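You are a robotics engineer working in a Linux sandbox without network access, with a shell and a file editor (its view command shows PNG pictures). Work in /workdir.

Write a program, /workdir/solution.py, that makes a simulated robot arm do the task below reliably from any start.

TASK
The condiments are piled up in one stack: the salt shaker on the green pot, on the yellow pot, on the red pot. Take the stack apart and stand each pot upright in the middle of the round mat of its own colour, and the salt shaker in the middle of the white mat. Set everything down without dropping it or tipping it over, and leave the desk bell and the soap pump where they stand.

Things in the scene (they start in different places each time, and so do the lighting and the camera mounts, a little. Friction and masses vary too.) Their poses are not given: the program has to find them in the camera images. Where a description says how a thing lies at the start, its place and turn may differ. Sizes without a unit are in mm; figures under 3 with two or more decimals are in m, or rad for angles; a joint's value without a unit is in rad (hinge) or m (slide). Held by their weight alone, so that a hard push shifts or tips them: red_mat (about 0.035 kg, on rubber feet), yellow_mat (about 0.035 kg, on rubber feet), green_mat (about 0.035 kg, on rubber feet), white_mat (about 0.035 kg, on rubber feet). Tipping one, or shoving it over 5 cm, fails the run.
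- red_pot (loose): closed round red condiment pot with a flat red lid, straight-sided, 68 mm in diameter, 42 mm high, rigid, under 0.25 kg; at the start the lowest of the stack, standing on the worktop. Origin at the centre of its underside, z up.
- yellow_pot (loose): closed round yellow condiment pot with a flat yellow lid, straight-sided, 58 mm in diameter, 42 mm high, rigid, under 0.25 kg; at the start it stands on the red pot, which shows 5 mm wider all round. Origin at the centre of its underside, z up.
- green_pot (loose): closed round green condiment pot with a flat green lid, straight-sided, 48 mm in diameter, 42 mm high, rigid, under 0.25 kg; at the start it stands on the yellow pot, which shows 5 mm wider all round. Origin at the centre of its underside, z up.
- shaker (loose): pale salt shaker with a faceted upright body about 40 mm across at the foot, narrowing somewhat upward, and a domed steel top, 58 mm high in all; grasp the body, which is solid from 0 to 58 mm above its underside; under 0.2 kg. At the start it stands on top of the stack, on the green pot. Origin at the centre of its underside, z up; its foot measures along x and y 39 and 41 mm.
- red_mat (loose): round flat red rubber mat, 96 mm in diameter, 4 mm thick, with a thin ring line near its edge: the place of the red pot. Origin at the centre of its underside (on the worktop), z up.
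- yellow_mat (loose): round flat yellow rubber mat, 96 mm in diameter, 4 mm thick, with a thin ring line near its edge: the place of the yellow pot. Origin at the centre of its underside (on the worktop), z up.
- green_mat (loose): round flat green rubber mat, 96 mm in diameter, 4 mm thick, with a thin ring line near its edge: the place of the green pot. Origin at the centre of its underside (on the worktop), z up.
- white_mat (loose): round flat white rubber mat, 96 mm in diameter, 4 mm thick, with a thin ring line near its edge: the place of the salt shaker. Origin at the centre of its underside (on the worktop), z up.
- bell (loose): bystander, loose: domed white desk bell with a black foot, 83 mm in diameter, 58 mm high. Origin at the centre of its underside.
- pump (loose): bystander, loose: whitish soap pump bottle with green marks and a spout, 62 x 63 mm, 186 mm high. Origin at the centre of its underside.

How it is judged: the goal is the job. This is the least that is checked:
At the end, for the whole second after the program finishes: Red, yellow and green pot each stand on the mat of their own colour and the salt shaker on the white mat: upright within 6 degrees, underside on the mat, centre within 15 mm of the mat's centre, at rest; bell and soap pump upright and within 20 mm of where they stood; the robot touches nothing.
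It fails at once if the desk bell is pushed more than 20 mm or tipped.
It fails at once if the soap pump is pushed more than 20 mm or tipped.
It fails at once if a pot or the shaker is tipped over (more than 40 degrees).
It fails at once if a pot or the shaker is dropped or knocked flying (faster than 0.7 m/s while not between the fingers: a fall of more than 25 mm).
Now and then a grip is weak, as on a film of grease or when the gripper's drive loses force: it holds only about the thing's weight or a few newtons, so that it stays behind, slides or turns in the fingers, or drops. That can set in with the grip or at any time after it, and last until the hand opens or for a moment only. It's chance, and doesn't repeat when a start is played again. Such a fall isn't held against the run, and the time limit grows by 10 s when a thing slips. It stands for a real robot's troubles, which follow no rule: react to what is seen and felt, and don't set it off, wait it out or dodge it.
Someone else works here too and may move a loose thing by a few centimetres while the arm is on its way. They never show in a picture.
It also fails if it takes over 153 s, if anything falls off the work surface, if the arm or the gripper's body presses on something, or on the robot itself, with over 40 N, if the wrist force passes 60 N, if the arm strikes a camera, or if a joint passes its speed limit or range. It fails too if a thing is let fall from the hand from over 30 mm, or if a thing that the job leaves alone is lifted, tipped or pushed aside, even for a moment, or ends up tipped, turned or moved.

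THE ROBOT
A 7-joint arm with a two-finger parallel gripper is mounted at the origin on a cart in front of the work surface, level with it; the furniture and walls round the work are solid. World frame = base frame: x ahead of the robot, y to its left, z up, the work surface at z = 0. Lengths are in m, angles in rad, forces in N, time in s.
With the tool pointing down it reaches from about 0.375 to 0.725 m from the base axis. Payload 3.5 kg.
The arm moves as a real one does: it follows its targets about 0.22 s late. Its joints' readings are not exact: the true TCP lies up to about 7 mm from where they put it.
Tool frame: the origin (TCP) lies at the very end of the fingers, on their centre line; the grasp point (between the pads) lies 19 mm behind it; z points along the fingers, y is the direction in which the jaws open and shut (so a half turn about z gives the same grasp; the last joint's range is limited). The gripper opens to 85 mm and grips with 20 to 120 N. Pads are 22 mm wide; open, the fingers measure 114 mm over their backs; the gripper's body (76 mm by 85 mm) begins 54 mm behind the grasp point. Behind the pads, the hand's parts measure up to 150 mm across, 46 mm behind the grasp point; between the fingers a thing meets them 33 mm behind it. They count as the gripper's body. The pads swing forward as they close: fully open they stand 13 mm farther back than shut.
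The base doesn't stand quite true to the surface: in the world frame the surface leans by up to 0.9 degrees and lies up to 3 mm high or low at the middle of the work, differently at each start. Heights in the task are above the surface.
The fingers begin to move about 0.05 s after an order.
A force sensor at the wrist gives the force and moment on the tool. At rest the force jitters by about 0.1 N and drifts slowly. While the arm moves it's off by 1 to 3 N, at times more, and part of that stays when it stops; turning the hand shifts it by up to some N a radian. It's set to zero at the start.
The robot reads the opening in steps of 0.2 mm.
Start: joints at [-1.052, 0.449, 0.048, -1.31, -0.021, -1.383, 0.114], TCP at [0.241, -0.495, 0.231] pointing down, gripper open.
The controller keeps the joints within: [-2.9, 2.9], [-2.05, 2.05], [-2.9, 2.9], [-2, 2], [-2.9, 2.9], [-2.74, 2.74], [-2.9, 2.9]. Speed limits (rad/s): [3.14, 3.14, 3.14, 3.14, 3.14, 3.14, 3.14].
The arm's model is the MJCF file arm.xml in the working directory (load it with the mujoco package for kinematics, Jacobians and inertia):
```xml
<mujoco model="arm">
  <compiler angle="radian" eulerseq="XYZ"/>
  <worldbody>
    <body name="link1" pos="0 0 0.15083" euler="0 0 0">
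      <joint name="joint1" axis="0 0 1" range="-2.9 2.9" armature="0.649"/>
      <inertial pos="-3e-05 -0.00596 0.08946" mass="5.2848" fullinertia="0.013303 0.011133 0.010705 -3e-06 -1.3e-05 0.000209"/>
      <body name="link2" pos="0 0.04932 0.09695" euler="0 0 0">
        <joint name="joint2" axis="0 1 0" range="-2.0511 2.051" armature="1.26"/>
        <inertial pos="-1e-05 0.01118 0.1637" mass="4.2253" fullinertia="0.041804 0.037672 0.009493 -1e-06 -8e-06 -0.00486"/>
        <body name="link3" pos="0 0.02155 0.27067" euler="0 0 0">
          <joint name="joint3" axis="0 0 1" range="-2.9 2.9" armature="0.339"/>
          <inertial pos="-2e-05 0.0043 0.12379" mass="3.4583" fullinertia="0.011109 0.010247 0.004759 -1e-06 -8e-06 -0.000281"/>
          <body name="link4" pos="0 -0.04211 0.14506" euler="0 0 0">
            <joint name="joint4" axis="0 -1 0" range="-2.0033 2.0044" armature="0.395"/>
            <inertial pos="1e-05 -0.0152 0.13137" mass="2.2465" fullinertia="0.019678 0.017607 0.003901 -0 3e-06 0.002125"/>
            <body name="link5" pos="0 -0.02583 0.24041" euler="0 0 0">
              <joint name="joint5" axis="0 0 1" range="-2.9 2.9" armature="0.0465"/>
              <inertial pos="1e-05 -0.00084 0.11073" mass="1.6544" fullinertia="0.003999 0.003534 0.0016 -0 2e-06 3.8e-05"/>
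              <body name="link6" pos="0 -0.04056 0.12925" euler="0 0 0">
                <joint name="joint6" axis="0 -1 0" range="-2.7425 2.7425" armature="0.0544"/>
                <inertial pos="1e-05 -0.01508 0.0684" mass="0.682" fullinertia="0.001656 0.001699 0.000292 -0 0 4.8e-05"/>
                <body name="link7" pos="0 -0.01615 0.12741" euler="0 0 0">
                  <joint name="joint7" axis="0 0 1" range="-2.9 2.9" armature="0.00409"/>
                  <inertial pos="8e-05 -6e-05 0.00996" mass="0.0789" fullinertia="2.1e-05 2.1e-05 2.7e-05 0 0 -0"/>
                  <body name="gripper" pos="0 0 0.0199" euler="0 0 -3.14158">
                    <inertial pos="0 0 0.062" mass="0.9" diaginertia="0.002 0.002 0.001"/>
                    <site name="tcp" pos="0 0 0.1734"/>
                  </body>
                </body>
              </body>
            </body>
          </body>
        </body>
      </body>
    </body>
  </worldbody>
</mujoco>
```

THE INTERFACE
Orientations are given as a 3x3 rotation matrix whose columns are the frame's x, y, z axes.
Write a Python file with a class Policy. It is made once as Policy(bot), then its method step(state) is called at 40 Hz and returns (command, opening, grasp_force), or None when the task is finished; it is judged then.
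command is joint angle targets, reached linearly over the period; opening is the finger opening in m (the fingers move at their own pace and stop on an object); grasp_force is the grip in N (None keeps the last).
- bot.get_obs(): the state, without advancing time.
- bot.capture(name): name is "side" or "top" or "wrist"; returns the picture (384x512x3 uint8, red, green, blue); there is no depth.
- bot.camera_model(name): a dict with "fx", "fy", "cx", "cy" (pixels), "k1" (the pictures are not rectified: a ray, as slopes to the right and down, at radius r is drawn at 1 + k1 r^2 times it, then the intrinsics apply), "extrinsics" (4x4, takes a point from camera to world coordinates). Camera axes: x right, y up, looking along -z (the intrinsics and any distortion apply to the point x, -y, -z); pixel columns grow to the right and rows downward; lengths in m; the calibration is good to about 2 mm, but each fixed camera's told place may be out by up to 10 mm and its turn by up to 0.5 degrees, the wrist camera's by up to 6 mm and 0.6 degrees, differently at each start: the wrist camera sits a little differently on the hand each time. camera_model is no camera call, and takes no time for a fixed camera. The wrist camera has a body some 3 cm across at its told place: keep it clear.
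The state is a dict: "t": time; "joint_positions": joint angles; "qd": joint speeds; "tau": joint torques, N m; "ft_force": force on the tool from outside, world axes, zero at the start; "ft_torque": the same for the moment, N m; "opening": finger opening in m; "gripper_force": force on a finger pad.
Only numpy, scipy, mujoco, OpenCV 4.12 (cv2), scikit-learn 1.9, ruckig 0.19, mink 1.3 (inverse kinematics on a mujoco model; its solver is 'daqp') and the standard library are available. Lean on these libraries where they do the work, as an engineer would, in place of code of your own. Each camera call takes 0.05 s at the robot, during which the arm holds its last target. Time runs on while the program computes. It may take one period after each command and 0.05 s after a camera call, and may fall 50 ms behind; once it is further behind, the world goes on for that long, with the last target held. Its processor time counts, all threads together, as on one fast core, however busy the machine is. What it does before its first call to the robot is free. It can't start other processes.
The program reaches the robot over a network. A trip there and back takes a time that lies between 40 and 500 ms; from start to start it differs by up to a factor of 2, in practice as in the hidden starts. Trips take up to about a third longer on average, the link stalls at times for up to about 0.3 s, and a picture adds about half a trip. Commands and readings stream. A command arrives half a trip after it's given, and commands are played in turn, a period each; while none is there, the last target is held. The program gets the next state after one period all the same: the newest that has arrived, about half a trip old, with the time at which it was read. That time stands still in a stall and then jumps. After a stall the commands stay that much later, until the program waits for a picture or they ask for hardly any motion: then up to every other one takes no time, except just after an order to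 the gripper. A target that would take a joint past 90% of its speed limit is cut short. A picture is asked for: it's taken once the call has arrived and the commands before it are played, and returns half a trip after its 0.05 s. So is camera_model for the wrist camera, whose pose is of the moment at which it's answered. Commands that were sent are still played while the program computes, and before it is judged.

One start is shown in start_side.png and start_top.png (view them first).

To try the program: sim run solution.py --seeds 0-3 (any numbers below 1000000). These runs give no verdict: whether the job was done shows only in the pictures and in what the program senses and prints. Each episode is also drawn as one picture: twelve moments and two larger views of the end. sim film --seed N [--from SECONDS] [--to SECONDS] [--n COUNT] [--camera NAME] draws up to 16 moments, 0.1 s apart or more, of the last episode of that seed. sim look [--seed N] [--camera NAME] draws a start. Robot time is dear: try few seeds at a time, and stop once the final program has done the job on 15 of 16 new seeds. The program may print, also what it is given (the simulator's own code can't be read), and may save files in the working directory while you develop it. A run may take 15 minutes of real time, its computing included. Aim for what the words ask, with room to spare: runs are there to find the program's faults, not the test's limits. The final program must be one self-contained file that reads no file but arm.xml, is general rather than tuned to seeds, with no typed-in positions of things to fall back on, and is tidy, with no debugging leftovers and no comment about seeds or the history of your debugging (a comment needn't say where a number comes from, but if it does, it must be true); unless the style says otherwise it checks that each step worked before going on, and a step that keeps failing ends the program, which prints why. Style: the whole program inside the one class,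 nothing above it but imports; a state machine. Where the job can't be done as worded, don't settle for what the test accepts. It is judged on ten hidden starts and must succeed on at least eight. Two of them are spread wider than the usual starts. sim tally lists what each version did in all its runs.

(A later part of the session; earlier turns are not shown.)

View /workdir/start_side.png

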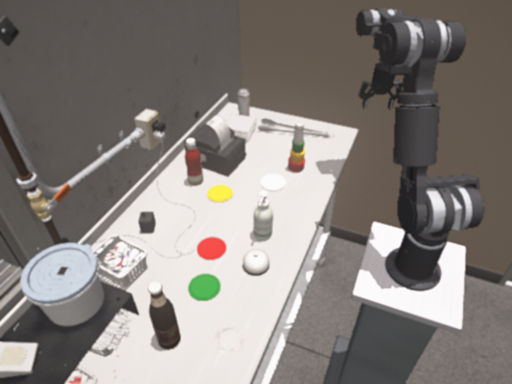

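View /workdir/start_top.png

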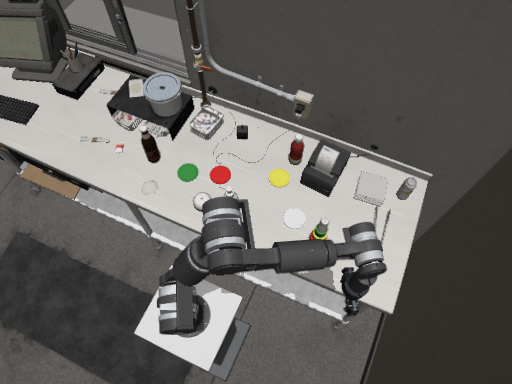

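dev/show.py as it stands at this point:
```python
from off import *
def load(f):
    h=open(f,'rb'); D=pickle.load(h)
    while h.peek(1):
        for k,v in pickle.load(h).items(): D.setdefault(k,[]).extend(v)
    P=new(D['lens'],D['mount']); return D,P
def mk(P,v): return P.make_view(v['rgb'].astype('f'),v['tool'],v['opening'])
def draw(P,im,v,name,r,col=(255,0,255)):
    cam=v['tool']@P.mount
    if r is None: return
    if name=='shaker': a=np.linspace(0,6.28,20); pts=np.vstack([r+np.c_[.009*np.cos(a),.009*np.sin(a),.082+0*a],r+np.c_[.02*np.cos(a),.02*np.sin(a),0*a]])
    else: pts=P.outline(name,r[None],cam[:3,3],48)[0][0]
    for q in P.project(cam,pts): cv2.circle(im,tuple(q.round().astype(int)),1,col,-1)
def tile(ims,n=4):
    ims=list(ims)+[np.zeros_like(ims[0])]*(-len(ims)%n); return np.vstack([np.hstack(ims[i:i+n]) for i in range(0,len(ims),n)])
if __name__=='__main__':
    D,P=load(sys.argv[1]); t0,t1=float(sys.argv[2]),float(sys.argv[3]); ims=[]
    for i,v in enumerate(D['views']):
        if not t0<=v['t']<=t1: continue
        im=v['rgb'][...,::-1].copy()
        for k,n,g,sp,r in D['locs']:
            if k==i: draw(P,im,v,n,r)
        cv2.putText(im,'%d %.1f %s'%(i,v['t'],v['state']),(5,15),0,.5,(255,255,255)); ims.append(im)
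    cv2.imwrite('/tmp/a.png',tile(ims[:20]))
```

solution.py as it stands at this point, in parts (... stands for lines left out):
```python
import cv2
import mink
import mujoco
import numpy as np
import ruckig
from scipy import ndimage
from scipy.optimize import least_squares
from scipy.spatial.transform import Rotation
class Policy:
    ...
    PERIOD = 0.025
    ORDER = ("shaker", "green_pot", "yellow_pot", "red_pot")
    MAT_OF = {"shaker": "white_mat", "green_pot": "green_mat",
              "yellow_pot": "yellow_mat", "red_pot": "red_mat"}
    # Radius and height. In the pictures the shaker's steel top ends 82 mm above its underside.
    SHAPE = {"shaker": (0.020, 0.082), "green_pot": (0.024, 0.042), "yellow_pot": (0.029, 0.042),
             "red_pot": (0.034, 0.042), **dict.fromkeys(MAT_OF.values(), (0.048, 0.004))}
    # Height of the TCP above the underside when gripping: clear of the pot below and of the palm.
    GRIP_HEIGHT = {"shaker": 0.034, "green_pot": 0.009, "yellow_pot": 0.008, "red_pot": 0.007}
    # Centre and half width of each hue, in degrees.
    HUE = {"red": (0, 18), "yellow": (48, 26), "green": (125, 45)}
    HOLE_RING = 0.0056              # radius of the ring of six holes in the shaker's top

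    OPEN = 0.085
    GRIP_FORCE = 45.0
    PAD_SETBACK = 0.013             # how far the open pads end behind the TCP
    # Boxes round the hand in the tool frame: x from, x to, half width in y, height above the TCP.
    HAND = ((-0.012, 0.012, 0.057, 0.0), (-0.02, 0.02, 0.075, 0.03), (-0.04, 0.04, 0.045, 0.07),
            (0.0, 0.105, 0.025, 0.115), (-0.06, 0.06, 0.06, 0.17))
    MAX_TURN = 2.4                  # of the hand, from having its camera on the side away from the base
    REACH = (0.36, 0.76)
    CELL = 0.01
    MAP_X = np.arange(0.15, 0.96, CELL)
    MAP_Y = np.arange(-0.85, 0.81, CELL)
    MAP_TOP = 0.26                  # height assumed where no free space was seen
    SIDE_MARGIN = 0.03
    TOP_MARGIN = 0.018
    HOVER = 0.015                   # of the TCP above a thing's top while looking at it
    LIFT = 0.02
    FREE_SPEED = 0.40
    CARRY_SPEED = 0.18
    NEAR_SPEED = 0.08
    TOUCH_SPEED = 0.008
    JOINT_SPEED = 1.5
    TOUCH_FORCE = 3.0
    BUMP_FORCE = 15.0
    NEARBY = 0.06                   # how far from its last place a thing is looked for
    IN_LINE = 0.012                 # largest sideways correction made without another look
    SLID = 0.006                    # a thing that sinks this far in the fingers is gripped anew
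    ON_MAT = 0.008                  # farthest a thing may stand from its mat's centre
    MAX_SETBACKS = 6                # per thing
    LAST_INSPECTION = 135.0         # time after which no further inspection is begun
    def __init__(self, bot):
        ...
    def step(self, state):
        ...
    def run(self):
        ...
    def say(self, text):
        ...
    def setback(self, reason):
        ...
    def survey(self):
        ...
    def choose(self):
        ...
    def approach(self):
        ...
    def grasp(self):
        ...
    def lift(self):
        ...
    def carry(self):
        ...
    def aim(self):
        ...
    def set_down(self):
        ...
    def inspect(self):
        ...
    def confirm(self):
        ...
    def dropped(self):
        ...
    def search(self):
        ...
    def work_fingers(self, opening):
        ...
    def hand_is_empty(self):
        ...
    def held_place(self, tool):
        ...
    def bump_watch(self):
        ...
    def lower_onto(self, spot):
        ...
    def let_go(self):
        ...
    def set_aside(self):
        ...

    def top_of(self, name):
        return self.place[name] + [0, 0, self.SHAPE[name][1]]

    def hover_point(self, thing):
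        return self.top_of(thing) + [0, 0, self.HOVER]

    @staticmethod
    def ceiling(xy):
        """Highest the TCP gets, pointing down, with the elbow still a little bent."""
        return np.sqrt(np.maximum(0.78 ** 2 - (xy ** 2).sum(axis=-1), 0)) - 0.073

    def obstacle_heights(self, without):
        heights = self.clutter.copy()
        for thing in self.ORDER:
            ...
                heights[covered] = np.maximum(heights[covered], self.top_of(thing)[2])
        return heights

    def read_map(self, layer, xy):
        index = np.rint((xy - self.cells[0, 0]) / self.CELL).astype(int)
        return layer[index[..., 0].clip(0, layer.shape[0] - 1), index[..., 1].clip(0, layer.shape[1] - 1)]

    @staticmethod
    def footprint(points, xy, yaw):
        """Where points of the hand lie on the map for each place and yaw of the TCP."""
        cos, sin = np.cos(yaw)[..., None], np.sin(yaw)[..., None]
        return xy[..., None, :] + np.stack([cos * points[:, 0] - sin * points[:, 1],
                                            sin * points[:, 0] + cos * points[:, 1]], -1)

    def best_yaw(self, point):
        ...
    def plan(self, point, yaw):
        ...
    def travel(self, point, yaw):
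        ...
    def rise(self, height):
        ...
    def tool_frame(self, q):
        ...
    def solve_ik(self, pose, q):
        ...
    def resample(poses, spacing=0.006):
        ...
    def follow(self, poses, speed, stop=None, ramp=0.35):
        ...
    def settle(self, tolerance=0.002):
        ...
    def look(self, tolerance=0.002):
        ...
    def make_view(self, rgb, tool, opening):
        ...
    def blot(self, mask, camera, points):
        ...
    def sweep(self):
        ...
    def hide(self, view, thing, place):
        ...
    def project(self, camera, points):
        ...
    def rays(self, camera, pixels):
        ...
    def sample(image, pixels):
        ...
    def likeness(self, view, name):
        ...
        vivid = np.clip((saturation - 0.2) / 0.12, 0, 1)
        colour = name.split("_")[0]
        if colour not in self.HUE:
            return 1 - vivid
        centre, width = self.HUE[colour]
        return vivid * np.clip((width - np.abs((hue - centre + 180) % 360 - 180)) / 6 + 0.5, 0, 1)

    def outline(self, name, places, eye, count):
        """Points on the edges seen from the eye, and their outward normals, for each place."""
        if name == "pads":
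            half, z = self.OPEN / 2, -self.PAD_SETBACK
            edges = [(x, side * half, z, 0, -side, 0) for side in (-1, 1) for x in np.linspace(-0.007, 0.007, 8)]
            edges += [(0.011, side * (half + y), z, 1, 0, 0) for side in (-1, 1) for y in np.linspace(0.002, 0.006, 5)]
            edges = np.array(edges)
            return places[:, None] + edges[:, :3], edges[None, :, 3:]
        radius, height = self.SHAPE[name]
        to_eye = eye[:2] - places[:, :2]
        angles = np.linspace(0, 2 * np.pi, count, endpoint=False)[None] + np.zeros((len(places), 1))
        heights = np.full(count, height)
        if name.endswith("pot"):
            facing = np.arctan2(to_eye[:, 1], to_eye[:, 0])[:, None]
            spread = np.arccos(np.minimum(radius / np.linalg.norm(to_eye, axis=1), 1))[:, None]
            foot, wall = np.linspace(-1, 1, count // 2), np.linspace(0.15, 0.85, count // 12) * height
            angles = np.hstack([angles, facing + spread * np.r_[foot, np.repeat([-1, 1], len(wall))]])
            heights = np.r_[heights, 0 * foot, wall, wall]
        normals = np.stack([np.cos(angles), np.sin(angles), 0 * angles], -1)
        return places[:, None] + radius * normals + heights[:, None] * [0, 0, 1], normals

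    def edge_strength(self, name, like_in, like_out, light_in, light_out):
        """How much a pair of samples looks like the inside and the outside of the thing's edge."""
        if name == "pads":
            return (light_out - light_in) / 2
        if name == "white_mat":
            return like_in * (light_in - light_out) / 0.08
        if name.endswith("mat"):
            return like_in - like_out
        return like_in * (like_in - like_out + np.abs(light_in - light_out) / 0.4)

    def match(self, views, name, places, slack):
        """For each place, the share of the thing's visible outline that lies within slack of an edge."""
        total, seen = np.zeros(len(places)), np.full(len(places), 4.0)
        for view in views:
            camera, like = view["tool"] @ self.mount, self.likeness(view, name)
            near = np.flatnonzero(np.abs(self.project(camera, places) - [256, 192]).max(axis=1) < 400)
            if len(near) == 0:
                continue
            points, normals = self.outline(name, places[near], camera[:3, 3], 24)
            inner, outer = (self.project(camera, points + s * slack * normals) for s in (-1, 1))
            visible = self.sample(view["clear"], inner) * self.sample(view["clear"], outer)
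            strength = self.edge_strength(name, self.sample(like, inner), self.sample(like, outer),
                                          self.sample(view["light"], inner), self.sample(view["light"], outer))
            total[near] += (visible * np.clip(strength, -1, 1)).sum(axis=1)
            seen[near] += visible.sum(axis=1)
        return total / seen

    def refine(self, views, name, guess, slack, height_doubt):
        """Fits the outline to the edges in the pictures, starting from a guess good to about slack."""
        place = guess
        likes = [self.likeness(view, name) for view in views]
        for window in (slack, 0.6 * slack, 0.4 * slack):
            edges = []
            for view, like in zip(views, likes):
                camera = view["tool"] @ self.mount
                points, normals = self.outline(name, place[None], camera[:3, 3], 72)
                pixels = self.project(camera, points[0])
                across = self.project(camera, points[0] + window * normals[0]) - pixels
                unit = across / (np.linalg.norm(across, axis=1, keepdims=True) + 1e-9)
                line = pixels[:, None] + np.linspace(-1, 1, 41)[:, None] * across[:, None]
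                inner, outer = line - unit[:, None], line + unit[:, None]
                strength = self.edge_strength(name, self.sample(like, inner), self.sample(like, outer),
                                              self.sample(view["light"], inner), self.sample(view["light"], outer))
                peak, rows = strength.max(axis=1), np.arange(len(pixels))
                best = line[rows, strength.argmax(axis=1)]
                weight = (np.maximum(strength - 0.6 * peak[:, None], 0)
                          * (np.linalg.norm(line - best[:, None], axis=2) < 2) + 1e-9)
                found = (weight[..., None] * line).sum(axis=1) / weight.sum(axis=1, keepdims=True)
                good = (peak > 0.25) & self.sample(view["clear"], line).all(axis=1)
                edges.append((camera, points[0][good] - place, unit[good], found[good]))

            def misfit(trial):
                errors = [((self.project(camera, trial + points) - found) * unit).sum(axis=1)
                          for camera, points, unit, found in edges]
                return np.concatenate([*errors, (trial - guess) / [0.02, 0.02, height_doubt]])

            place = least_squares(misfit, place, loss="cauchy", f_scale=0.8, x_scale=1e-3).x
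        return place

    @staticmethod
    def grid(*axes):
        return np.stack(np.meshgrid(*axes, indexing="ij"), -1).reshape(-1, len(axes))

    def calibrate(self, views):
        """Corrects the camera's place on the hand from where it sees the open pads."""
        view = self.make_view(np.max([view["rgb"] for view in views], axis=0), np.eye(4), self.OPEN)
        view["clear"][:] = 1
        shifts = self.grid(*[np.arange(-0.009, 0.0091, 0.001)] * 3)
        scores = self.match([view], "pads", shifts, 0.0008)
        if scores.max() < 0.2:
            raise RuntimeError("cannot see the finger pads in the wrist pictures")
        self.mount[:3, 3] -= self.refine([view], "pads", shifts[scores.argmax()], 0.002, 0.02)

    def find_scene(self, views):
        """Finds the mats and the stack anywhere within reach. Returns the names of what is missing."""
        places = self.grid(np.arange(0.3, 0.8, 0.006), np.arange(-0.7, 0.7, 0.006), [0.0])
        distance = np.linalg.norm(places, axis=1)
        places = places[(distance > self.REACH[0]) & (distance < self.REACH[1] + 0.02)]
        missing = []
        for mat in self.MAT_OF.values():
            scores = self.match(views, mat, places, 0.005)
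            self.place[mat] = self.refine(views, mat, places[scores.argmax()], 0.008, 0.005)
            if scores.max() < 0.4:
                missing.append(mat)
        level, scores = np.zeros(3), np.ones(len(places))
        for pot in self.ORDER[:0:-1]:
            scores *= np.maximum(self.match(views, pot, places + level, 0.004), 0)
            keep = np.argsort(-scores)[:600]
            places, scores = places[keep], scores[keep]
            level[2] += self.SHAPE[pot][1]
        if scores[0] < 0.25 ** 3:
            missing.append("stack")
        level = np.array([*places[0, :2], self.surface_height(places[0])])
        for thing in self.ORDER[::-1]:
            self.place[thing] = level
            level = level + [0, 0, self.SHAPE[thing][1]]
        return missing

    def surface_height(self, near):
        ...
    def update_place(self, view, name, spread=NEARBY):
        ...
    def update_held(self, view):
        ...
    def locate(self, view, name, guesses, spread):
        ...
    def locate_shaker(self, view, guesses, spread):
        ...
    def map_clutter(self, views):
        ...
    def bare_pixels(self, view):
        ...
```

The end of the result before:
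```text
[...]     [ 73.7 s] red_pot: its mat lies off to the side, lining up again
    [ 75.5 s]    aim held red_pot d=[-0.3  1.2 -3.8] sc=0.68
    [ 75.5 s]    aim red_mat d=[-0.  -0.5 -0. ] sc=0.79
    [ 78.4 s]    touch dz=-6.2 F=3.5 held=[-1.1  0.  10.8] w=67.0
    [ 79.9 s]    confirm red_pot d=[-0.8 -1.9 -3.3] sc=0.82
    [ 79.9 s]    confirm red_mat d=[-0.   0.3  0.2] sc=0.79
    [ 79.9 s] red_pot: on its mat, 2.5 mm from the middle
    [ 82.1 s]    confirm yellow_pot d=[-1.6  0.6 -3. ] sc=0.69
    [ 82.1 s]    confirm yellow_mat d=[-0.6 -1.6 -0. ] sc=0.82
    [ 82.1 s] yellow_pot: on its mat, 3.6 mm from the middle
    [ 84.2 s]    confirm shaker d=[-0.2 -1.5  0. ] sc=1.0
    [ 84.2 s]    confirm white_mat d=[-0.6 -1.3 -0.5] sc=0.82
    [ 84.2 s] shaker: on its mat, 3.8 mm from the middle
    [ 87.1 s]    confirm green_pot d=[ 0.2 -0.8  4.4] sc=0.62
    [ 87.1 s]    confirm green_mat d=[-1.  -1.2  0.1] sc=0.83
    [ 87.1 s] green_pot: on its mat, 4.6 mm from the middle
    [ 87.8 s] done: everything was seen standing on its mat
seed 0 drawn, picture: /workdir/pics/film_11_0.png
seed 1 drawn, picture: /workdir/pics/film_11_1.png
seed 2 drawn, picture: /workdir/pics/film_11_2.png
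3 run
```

```bash
cd /workdir; python dev/show.py dev/data/r_534_38.pkl 14 60; cp /tmp/a.png /tmp/b.png;  python dev/show.py dev/data/r_636_254.pkl 14 80
```

View /tmp/b.png

View /tmp/a.png

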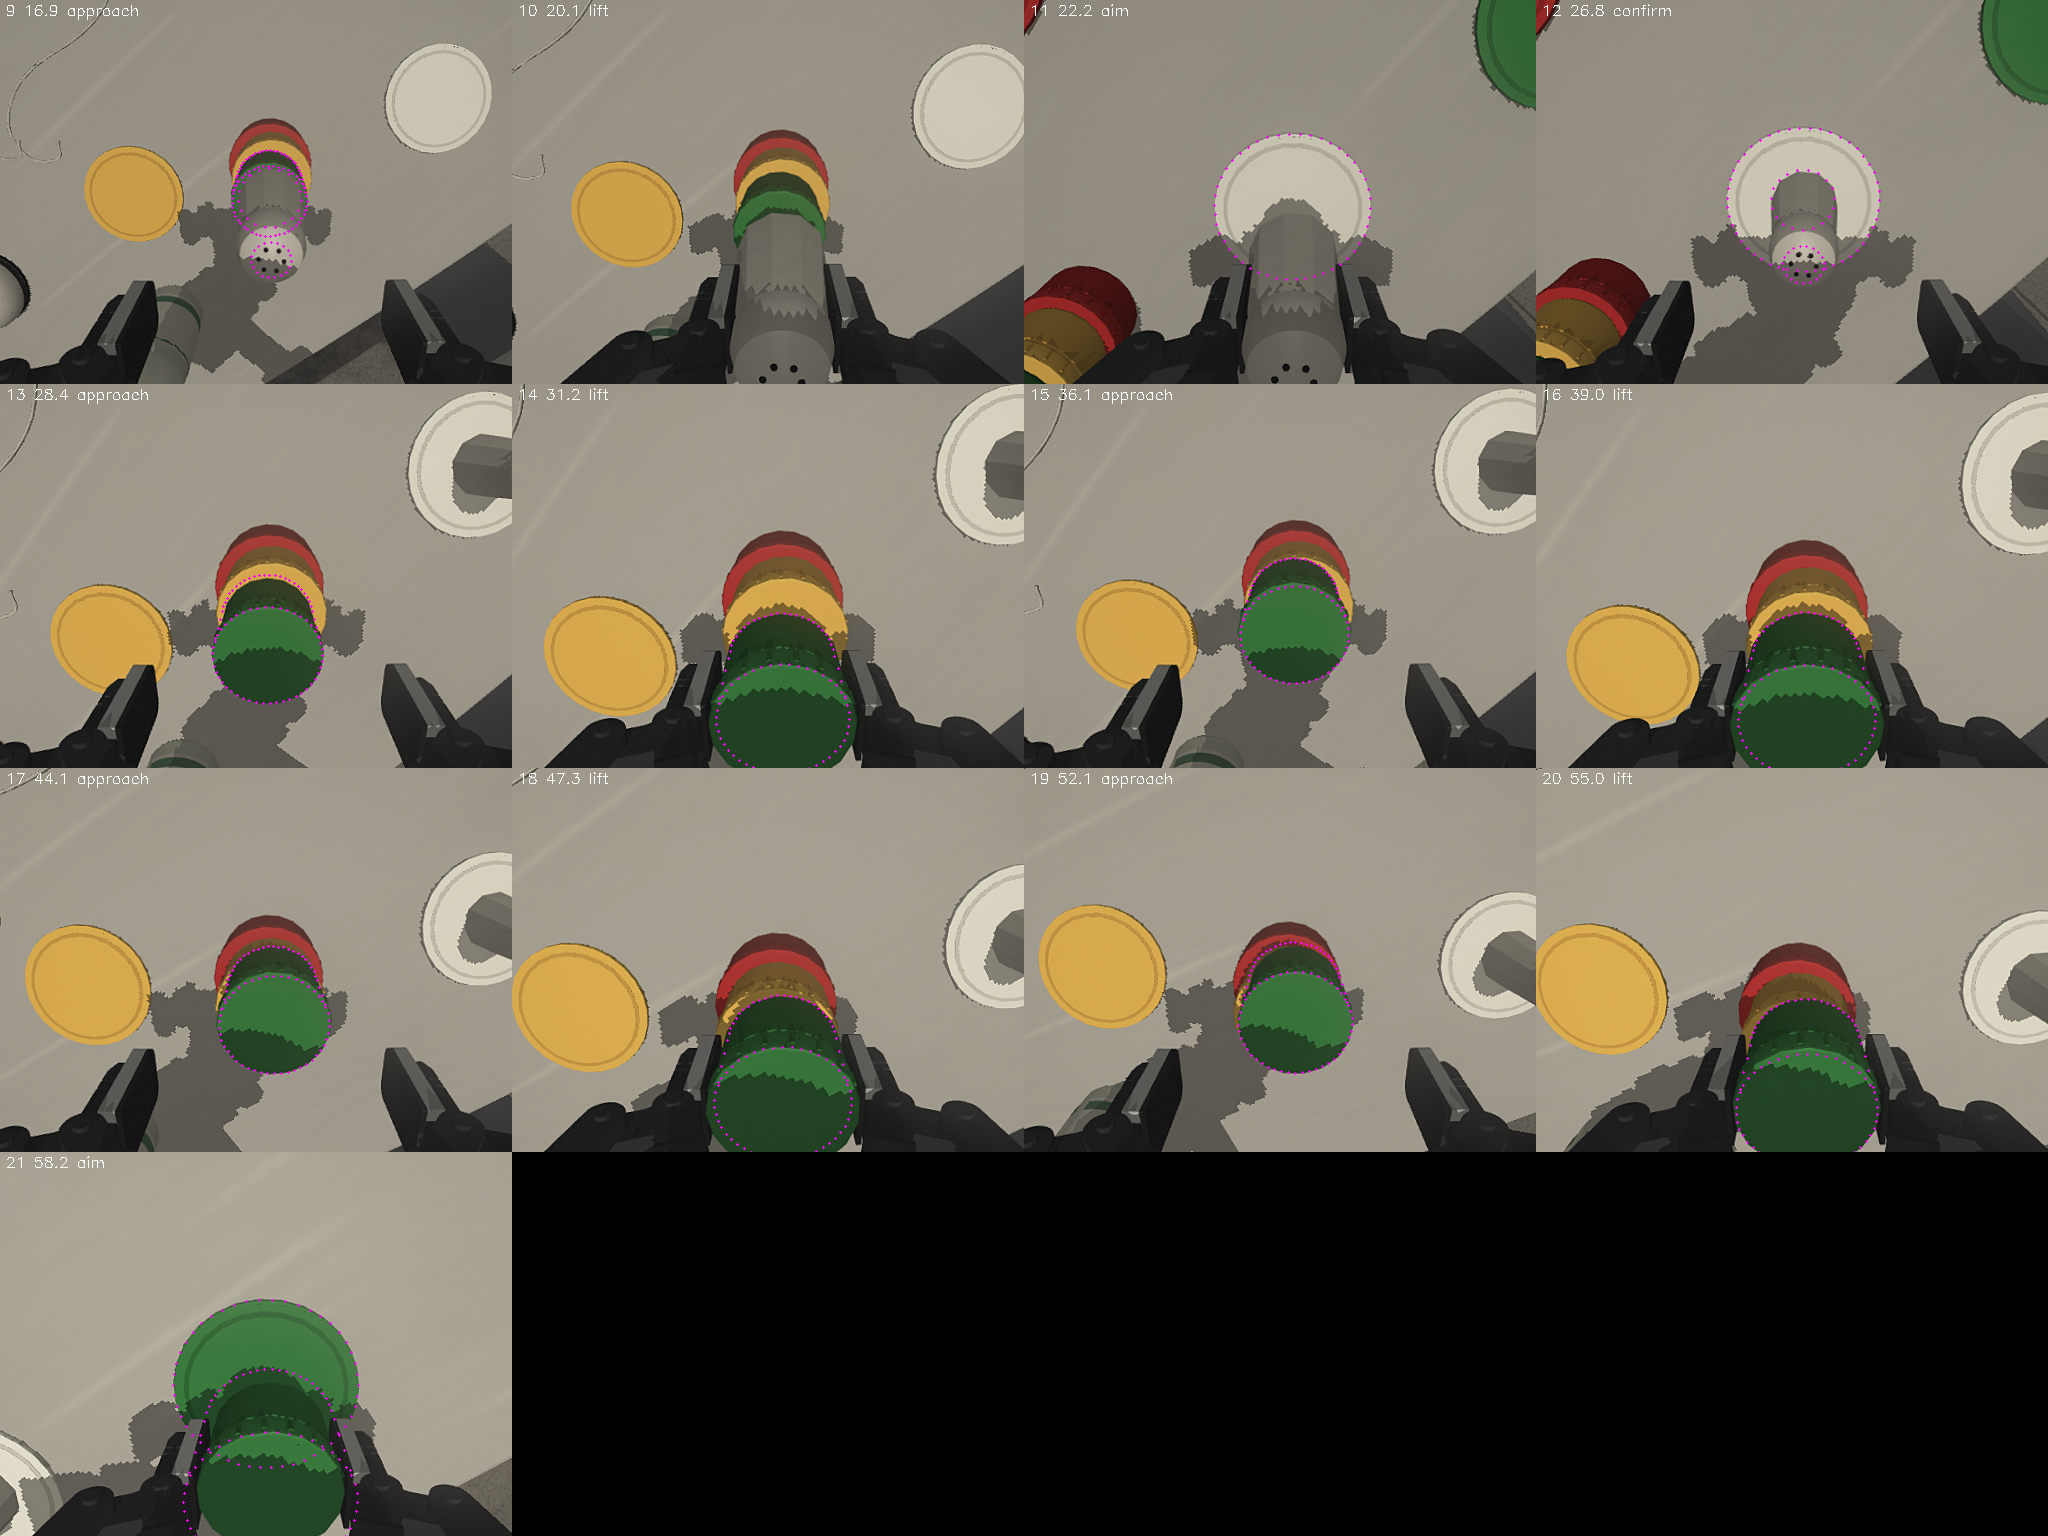

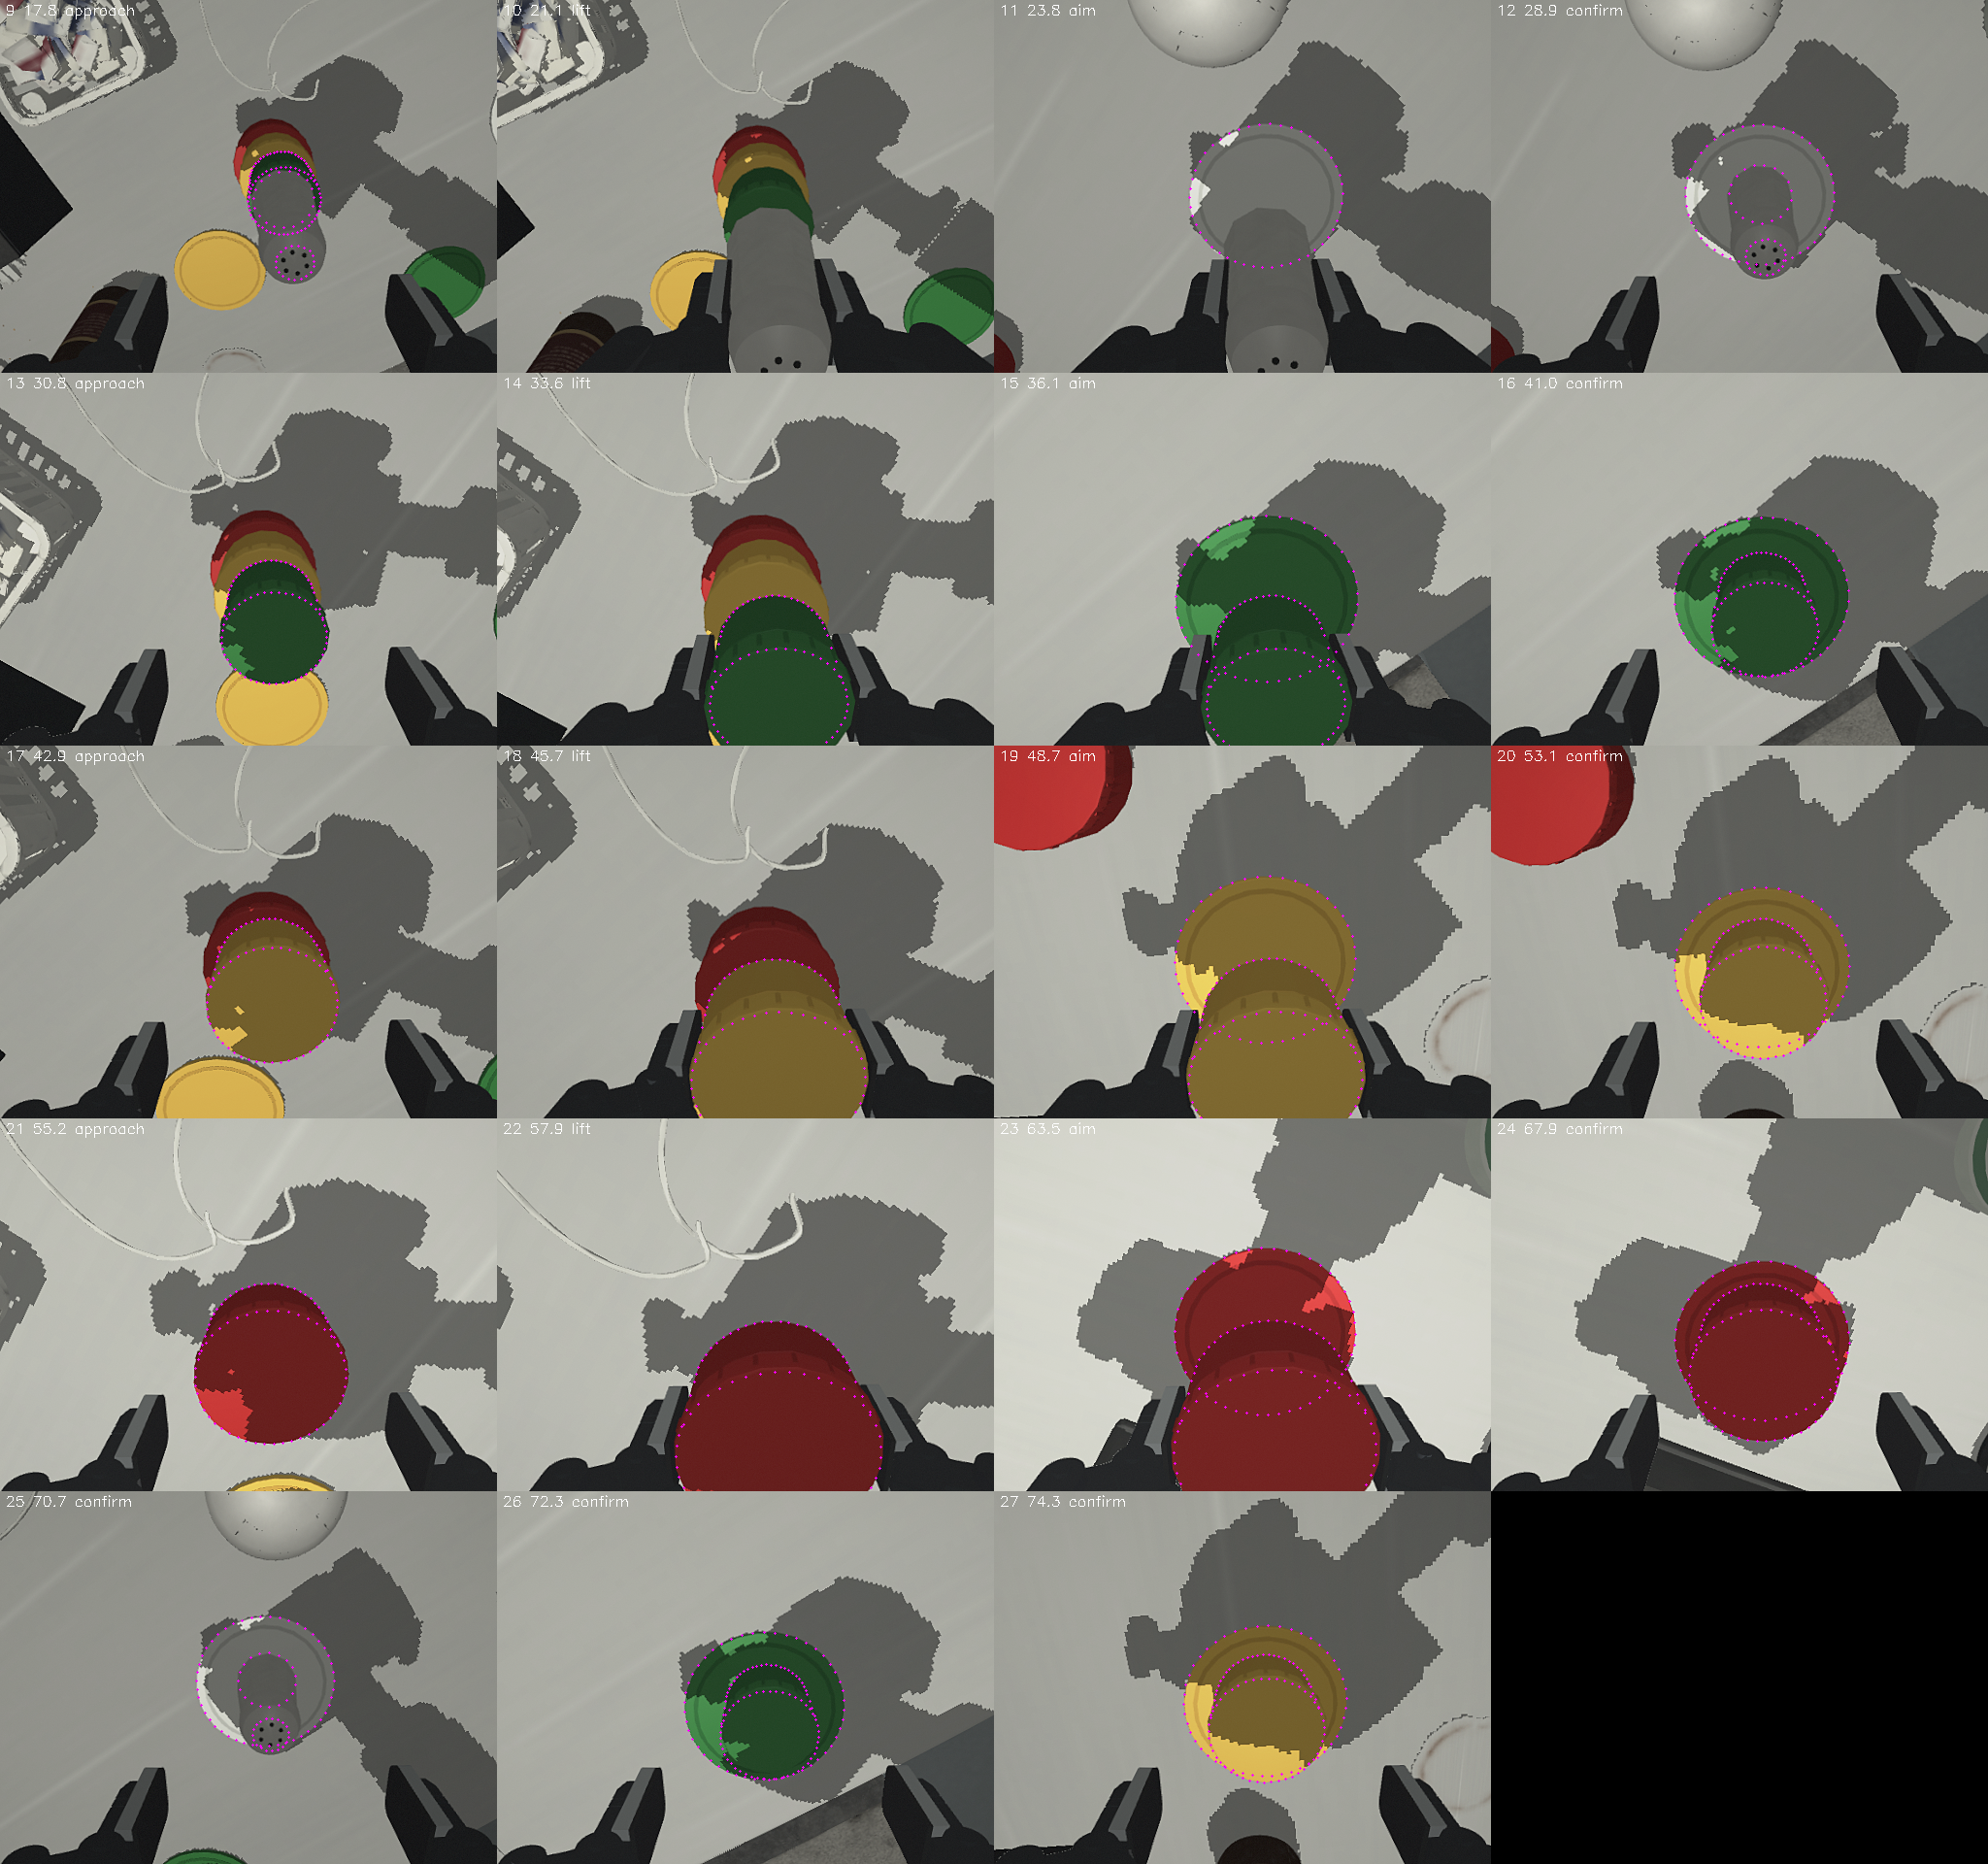

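```bash
cd /workdir; cat > dev/z.py <<'E'
from show import *
ims=[]
for f,idx,box in (('534_38',[11],(0,224,150,384)),('636_254',[19],(0,0,150,160)),('534_38',[14],(160,180,390,384)),('534_146',None,(140,160,410,384))):
    D,P=load('dev/data/r_%s.pkl'%f)
    if idx is None: idx=[i for i,v in enumerate(D['views']) if v['state']=='lift'][1:]
    for i in idx:
        im=D['views'][i]['rgb'][box[1]:box[3],box[0]:box[2],::-1].astype('f')
        ims.append(cv2.resize((255*(im/255)**.6).astype('u1'),(660,560),interpolation=cv2.INTER_CUBIC))
cv2.imwrite('/tmp/a.png',tile(ims[:6],3))
E
python dev/z.py
```

View /tmp/a.png

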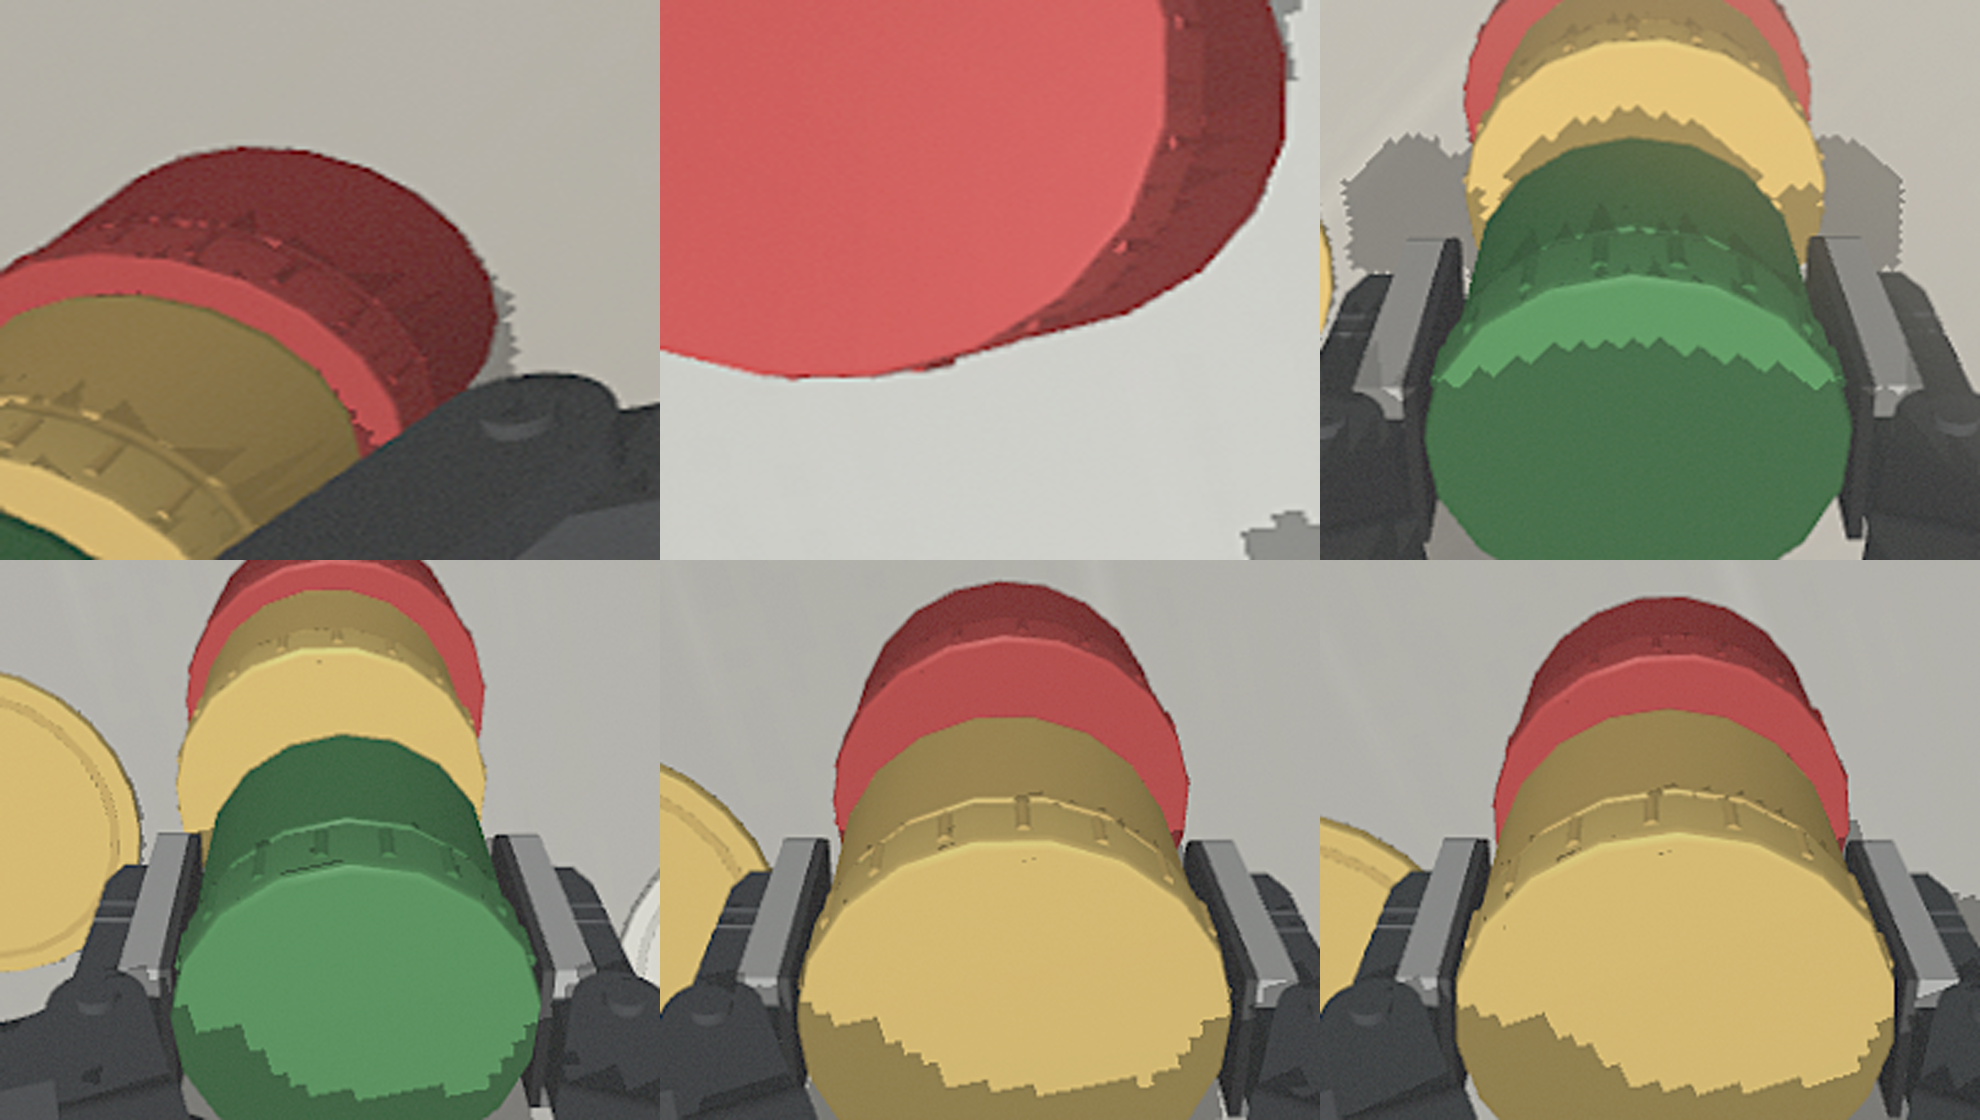

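```bash
cd /workdir; cat > dev/prof.py <<'E'
from show import *
from scipy.optimize import least_squares
pairs=[]
for f in sorted(glob.glob('dev/data/r_*')):
    D,P=load(f)
    for k,n,g,sp,r in D['locs']:
        v=D['views'][k]
        if v['state']=='approach' and n==v['thing'] and 'pot' in n and k+1<len(D['views']) and D['views'][k+1]['state']=='lift':
            pairs.append((P,n,mk(P,v),mk(P,D['views'][k+1]),r))
print(len(pairs))
def model(P,n,place,eye,th):
    R=P.SHAPE[n][0]*.987; pts,nr=P.outline(n,place[None],eye,72); pts=pts[0]-place; nr=nr[0]
    to=eye[:2]-place[:2]; front=nr[:,:2]@to>R; top=np.arange(len(pts))<72; foot=pts[:,2]==0
    r=R+np.where(top,np.where(front,th[0],th[1]),np.where(foot,th[2],0))
    return place+nr*r[:,None]+np.c_[0*r,0*r,pts[:,2]],nr
def edges(P,n,v,place,th,w):
    cam=v['tool']@P.mount; like=P.likeness(v,n); pts,nr=model(P,n,place,cam[:3,3],th)
    px=P.project(cam,pts); ac=P.project(cam,pts+w*nr)-px; u=ac/np.linalg.norm(ac,axis=1)[:,None]
    line=px[:,None]+np.linspace(-1,1,41)[:,None]*ac[:,None]; i,o=line-u[:,None],line+u[:,None]
    s=P.edge_strength(n,P.sample(like,i),P.sample(like,o),P.sample(v['light'],i),P.sample(v['light'],o))
    pk=s.max(1); best=line[np.arange(len(px)),s.argmax(1)]; wt=np.maximum(s-.6*pk[:,None],0)*(np.linalg.norm(line-best[:,None],axis=2)<2)+1e-9
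    f=(wt[...,None]*line).sum(1)/wt.sum(1)[:,None]; good=(pk>.25)&P.sample(v['clear'],line).all(1)
    return f,u,good
th=np.array([-.001,-.001,0]); X=np.array([[*r,0] for *_,r in pairs])
def places(pr,x):
    P,n,a,b,r=pr; return x[:3], x[:3]+[0,0,.02]+b['tool'][:3,1]*x[3]
for w in (.004,.003,.002,.0015,.0015):
    E=[[edges(pr[0],pr[1],v,p,th,w) for v,p in zip(pr[2:4],places(pr,x))] for pr,x in zip(pairs,X)]
    def res(z):
        out=[]
        for pr,x,e in zip(pairs,z[3:].reshape(-1,4),E):
            P=pr[0]
            for v,p,(f,u,g) in zip(pr[2:4],places(pr,x),e):
                cam=v['tool']@P.mount; out.append(((P.project(cam,model(P,pr[1],p,cam[:3,3],z[:3])[0])-f)*u).sum(1)[g])
        return np.concatenate(out)
    s=least_squares(res,np.r_[th,X.ravel()],loss='cauchy',f_scale=.8,x_scale=1e-3,diff_step=None); th=s.x[:3]; X=s.x[3:].reshape(-1,4)
    print(th*1000,np.median(np.abs(s.fun)))
for pr,x in zip(pairs,X):
    T=pr[3]['tool']; print(pr[1],((x[:3]-pr[4])*1000).round(1),((places(pr,x)[1]-T[:3,3])@T[:3,:3]*1000).round(1))
E
python dev/prof.py
```

```text
11
[ 0.4103 -0.3729 -1.6274] 0.6275126661148629
[ 0.5268 -0.3252 -1.5663] 0.6216672389457214
[ 0.5062 -0.3088 -1.5475] 0.6034904879212477
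[ 0.509  -0.3299 -1.5476] 0.5876788177291923
[ 0.5042 -0.3297 -1.5504] 0.5919195504509622
green_pot [0.4 4.1 6.3] [ 4.1 -0.1  2.4]
yellow_pot [0.3 1.5 3.2] [ 1.6 -0.1  4.3]
yellow_pot [0.9 3.3 5.4] [ 3.5 -0.3  2.2]
red_pot [1.5 3.2 5.2] [ 3.6 -0.3  1.3]
green_pot [ 0.5 -0.6  2.4] [0.9 0.2 6.1]
green_pot [ 2.7 -2.7  7.2] [4.  0.3 1.3]
green_pot [ 3.3 -1.6  6.3] [3.6 0.2 2.2]
green_pot [ 0.5 -0.2  2.1] [0.7 0.2 6.4]
green_pot [ 2.3 -3.1  6.3] [4.3 0.3 2.1]
yellow_pot [ 2.6 -2.   5.5] [3.4 0.2 2.2]
red_pot [ 1.8 -2.5  5. ] [3.1 0.1 1.6]
```

```bash
cd /workdir; python - <<'E'
s=open('solution.py').read()
a=s.index('    def outline(self'); b=s.index('    @staticmethod\n    def grid')
s=s[:a]+'''    def outline(self, name, places, eye, count):
        """The edges seen from the eye, for each place: points, outward normals, and which lie within the silhouette."""
        if name == "pads":
            half, z = self.OPEN / 2, -self.PAD_SETBACK
            edges = [(x, side * half, z, 0, -side, 0) for side in (-1, 1) for x in np.linspace(-0.007, 0.007, 8)]
            edges += [(0.011, side * (half + y), z, 1, 0, 0) for side in (-1, 1) for y in np.linspace(0.002, 0.006, 5)]
            edges = np.array(edges)
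            return places[:, None] + edges[:, :3], edges[None, :, 3:], False
        radius, height = self.SHAPE[name]
        to_eye = eye[:2] - places[:, :2]
        facing = np.arctan2(to_eye[:, 1:], to_eye[:, :1])
        near_side = np.arccos(np.minimum(radius / np.linalg.norm(to_eye, axis=1, keepdims=True), 1))
        angles = np.linspace(-np.pi, np.pi, count, endpoint=False) + 0 * facing
        heights, radii, interior = np.full(count, height), np.full(count, radius), False
        if name.endswith("pot"):
            foot = np.linspace(-1, 1, count // 2)
            interior = np.c_[np.abs(angles) < near_side, np.zeros((len(places), len(foot)), bool)]
            angles, heights = np.c_[angles, near_side * foot], np.r_[heights, 0 * foot]
            radii = self.FACETING * radius - self.FOOT_INSET * (heights == 0)
        normals = np.stack([np.cos(facing + angles), np.sin(facing + angles), 0 * angles], -1)
        return places[:, None] + radii[:, None] * normals + heights[:, None] * [0, 0, 1], normals, interior

    def edge_strength(self, view, name, like, inner, outer, interior):
        """How much pairs of pixels look like the two sides of the thing's edge; 1 is a clear edge."""
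        like_in, like_out = self.sample(like, inner), self.sample(like, outer)
        brighter = self.sample(view["light"], inner) - self.sample(view["light"], outer)
        if name == "pads":
            return -brighter / 2
        if name == "white_mat":
            return like_in * brighter / 0.08
        if name.endswith("mat"):
            return like_in - like_out
        # A pot's wall is darker than its lid and than a mat of the same colour.
        shading = like_out * np.tanh(np.where(interior, brighter, -brighter) / SH)
        return like_in * (np.maximum(shading, NEG * shading) + np.where(interior, 0, 1 - like_out))

    def match(self, views, name, places, slack, count=24):
        """For each place, the share of the thing's visible outline that lies within slack of an edge."""
        total, seen = np.zeros(len(places)), np.full(len(places), count / 6)
        for view in views:
            camera = view["tool"] @ self.mount
            near = np.flatnonzero(np.abs(self.project(camera, places) - [256, 192]).max(axis=1) < 400)
            if len(near) == 0:
                continue
            points, normals, interior = self.outline(name, places[near], camera[:3, 3], count)
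            inner, outer = (self.project(camera, points + side * slack * normals) for side in (-1, 1))
            visible = self.sample(view["clear"], inner) * self.sample(view["clear"], outer)
            strength = self.edge_strength(view, name, self.likeness(view, name), inner, outer, interior)
            total[near] += (visible * np.clip(strength, -1, 1)).sum(axis=1)
            seen[near] += visible.sum(axis=1)
        return total / seen

    def find_edges(self, view, name, like, place, window):
        """Outline points that have an edge within the window: their offsets from the place, normals and edge pixels."""
        camera = view["tool"] @ self.mount
        points, normals, interior = self.outline(name, place[None], camera[:3, 3], 72)
        pixels = self.project(camera, points[0])
        across = self.project(camera, points[0] + window * normals[0]) - pixels
        unit = across / (np.linalg.norm(across, axis=1, keepdims=True) + 1e-9)
        line = pixels[:, None] + np.linspace(-1, 1, 41)[:, None] * across[:, None]
        strength = self.edge_strength(view, name, like, line - unit[:, None], line + unit[:, None], np.transpose(interior))
        peak = strength.max(axis=1, keepdims=True)
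        at_peak = line[np.arange(len(line)), strength.argmax(axis=1)]
        weight = np.maximum(strength - 0.6 * peak, 0) * (np.linalg.norm(line - at_peak[:, None], axis=2) < 2) + 1e-9
        found = (weight[..., None] * line).sum(axis=1) / weight.sum(axis=1, keepdims=True)
        good = (peak[:, 0] > 0.25) & self.sample(view["clear"], line).all(axis=1)
        return camera, points[0][good] - place, unit[good], found[good]

    def refine(self, views, name, guess, slack, axes=np.eye(3)):
        """Fits the outline to the edges by moving it along the axes from a guess good to about slack."""
        def misfit(move, edges):
            errors = [((self.project(camera, guess + move @ axes + points) - found) * unit).sum(axis=1)
                      for camera, points, unit, found in edges]
            return np.concatenate([*errors, move / 0.01])

        likes = [self.likeness(view, name) for view in views]
        move = np.zeros(len(axes))
        for window in (slack, 0.6 * slack, 0.4 * slack):
            edges = [self.find_edges(view, name, like, guess + move @ axes, window) for view, like in zip(views, likes)]
            move = least_squares(misfit, move, loss="cauchy", f_scale=0.8, x_scale=1e-3, args=(edges,)).x
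        return guess + move @ axes

'''+s[b:]
s=s.replace("shifts[scores.argmax()], 0.002, 0.02)","shifts[scores.argmax()], 0.002)").replace("places[scores.argmax()], 0.008, 0.005)","places[scores.argmax()], 0.008)")
s=s.replace('''    HOLE_RING =''','''    FACETING = 0.987                # mean radius of the 16-sided pots over their nominal one
    FOOT_INSET = 0.0014             # a pot's foot looks this much smaller in radius than its lid
    HOLE_RING =''')
open('solution.py','w').write(s)
E
cat > dev/onmat.py <<'E'
from show import *
import solution
cases=[]
for f in sorted(glob.glob('dev/data/r_*')):
    D,P=load(f)
    for k,n,g,sp,r in D['locs']:
        v=D['views'][k]
        if v['state']=='confirm' and n.endswith('mat') and n!='white_mat' and r is not None: cases.append((P,v['thing'],mk(P,v),r+[0,0,.004]))
for sh,neg,sl in ((.15,-1,.003),(.15,0,.003),(.15,1,.003),(.15,-.5,.0015),(.15,0,.0015),(.15,1,.0015),(.1,0,.0015),(.1,.5,.002)):
    solution.SH=sh; solution.NEG=neg; T=[];F=[]
    for P,n,v,c in cases:
        st=np.arange(-.06,.06,sl); pl=c+P.grid(st,st,[0.]); s=P.match([v],n,pl,sl,36); d=np.linalg.norm(pl-c,axis=1)
        T.append(s[d<.008].max()); F.append(s[d>.012].max())
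    T=np.array(T);F=np.array(F); print(sh,neg,sl,'minratio %.2f'%(T/F).min(),T.round(2),F.round(2))
E
python dev/onmat.py
```

```text
0.15 -1 0.003 minratio 1.09 [0.8  0.85 0.84 0.79 0.7  0.67 0.74 0.7  0.58 0.69] [0.7  0.68 0.63 0.56 0.55 0.55 0.57 0.52 0.53 0.56]
0.15 0 0.003 minratio 1.18 [0.68 0.8  0.78 0.73 0.64 0.59 0.67 0.69 0.48 0.64] [0.58 0.52 0.46 0.42 0.49 0.42 0.49 0.4  0.38 0.48]
0.15 1 0.003 minratio 1.19 [0.61 0.75 0.76 0.66 0.57 0.51 0.6  0.67 0.38 0.59] [0.51 0.44 0.33 0.35 0.43 0.36 0.43 0.36 0.31 0.41]
0.15 -0.5 0.0015 minratio 1.18 [0.69 0.83 0.8  0.75 0.61 0.55 0.66 0.69 0.5  0.64] [0.52 0.51 0.43 0.43 0.43 0.41 0.43 0.45 0.42 0.44]
0.15 0 0.0015 minratio 1.15 [0.66 0.82 0.79 0.73 0.58 0.52 0.64 0.67 0.44 0.61] [0.47 0.43 0.35 0.37 0.39 0.37 0.4  0.38 0.38 0.4 ]
0.15 1 0.0015 minratio 1.08 [0.6  0.78 0.76 0.7  0.52 0.45 0.59 0.63 0.31 0.54] [0.39 0.35 0.25 0.29 0.32 0.31 0.34 0.33 0.29 0.33]
0.1 0 0.0015 minratio 1.17 [0.68 0.82 0.8  0.77 0.62 0.58 0.69 0.73 0.49 0.67] [0.49 0.45 0.38 0.4  0.43 0.41 0.45 0.43 0.42 0.42]
0.1 0.5 0.002 minratio 1.14 [0.66 0.78 0.77 0.73 0.65 0.52 0.65 0.71 0.42 0.67] [0.47 0.44 0.34 0.39 0.41 0.44 0.42 0.4  0.37 0.39]
```

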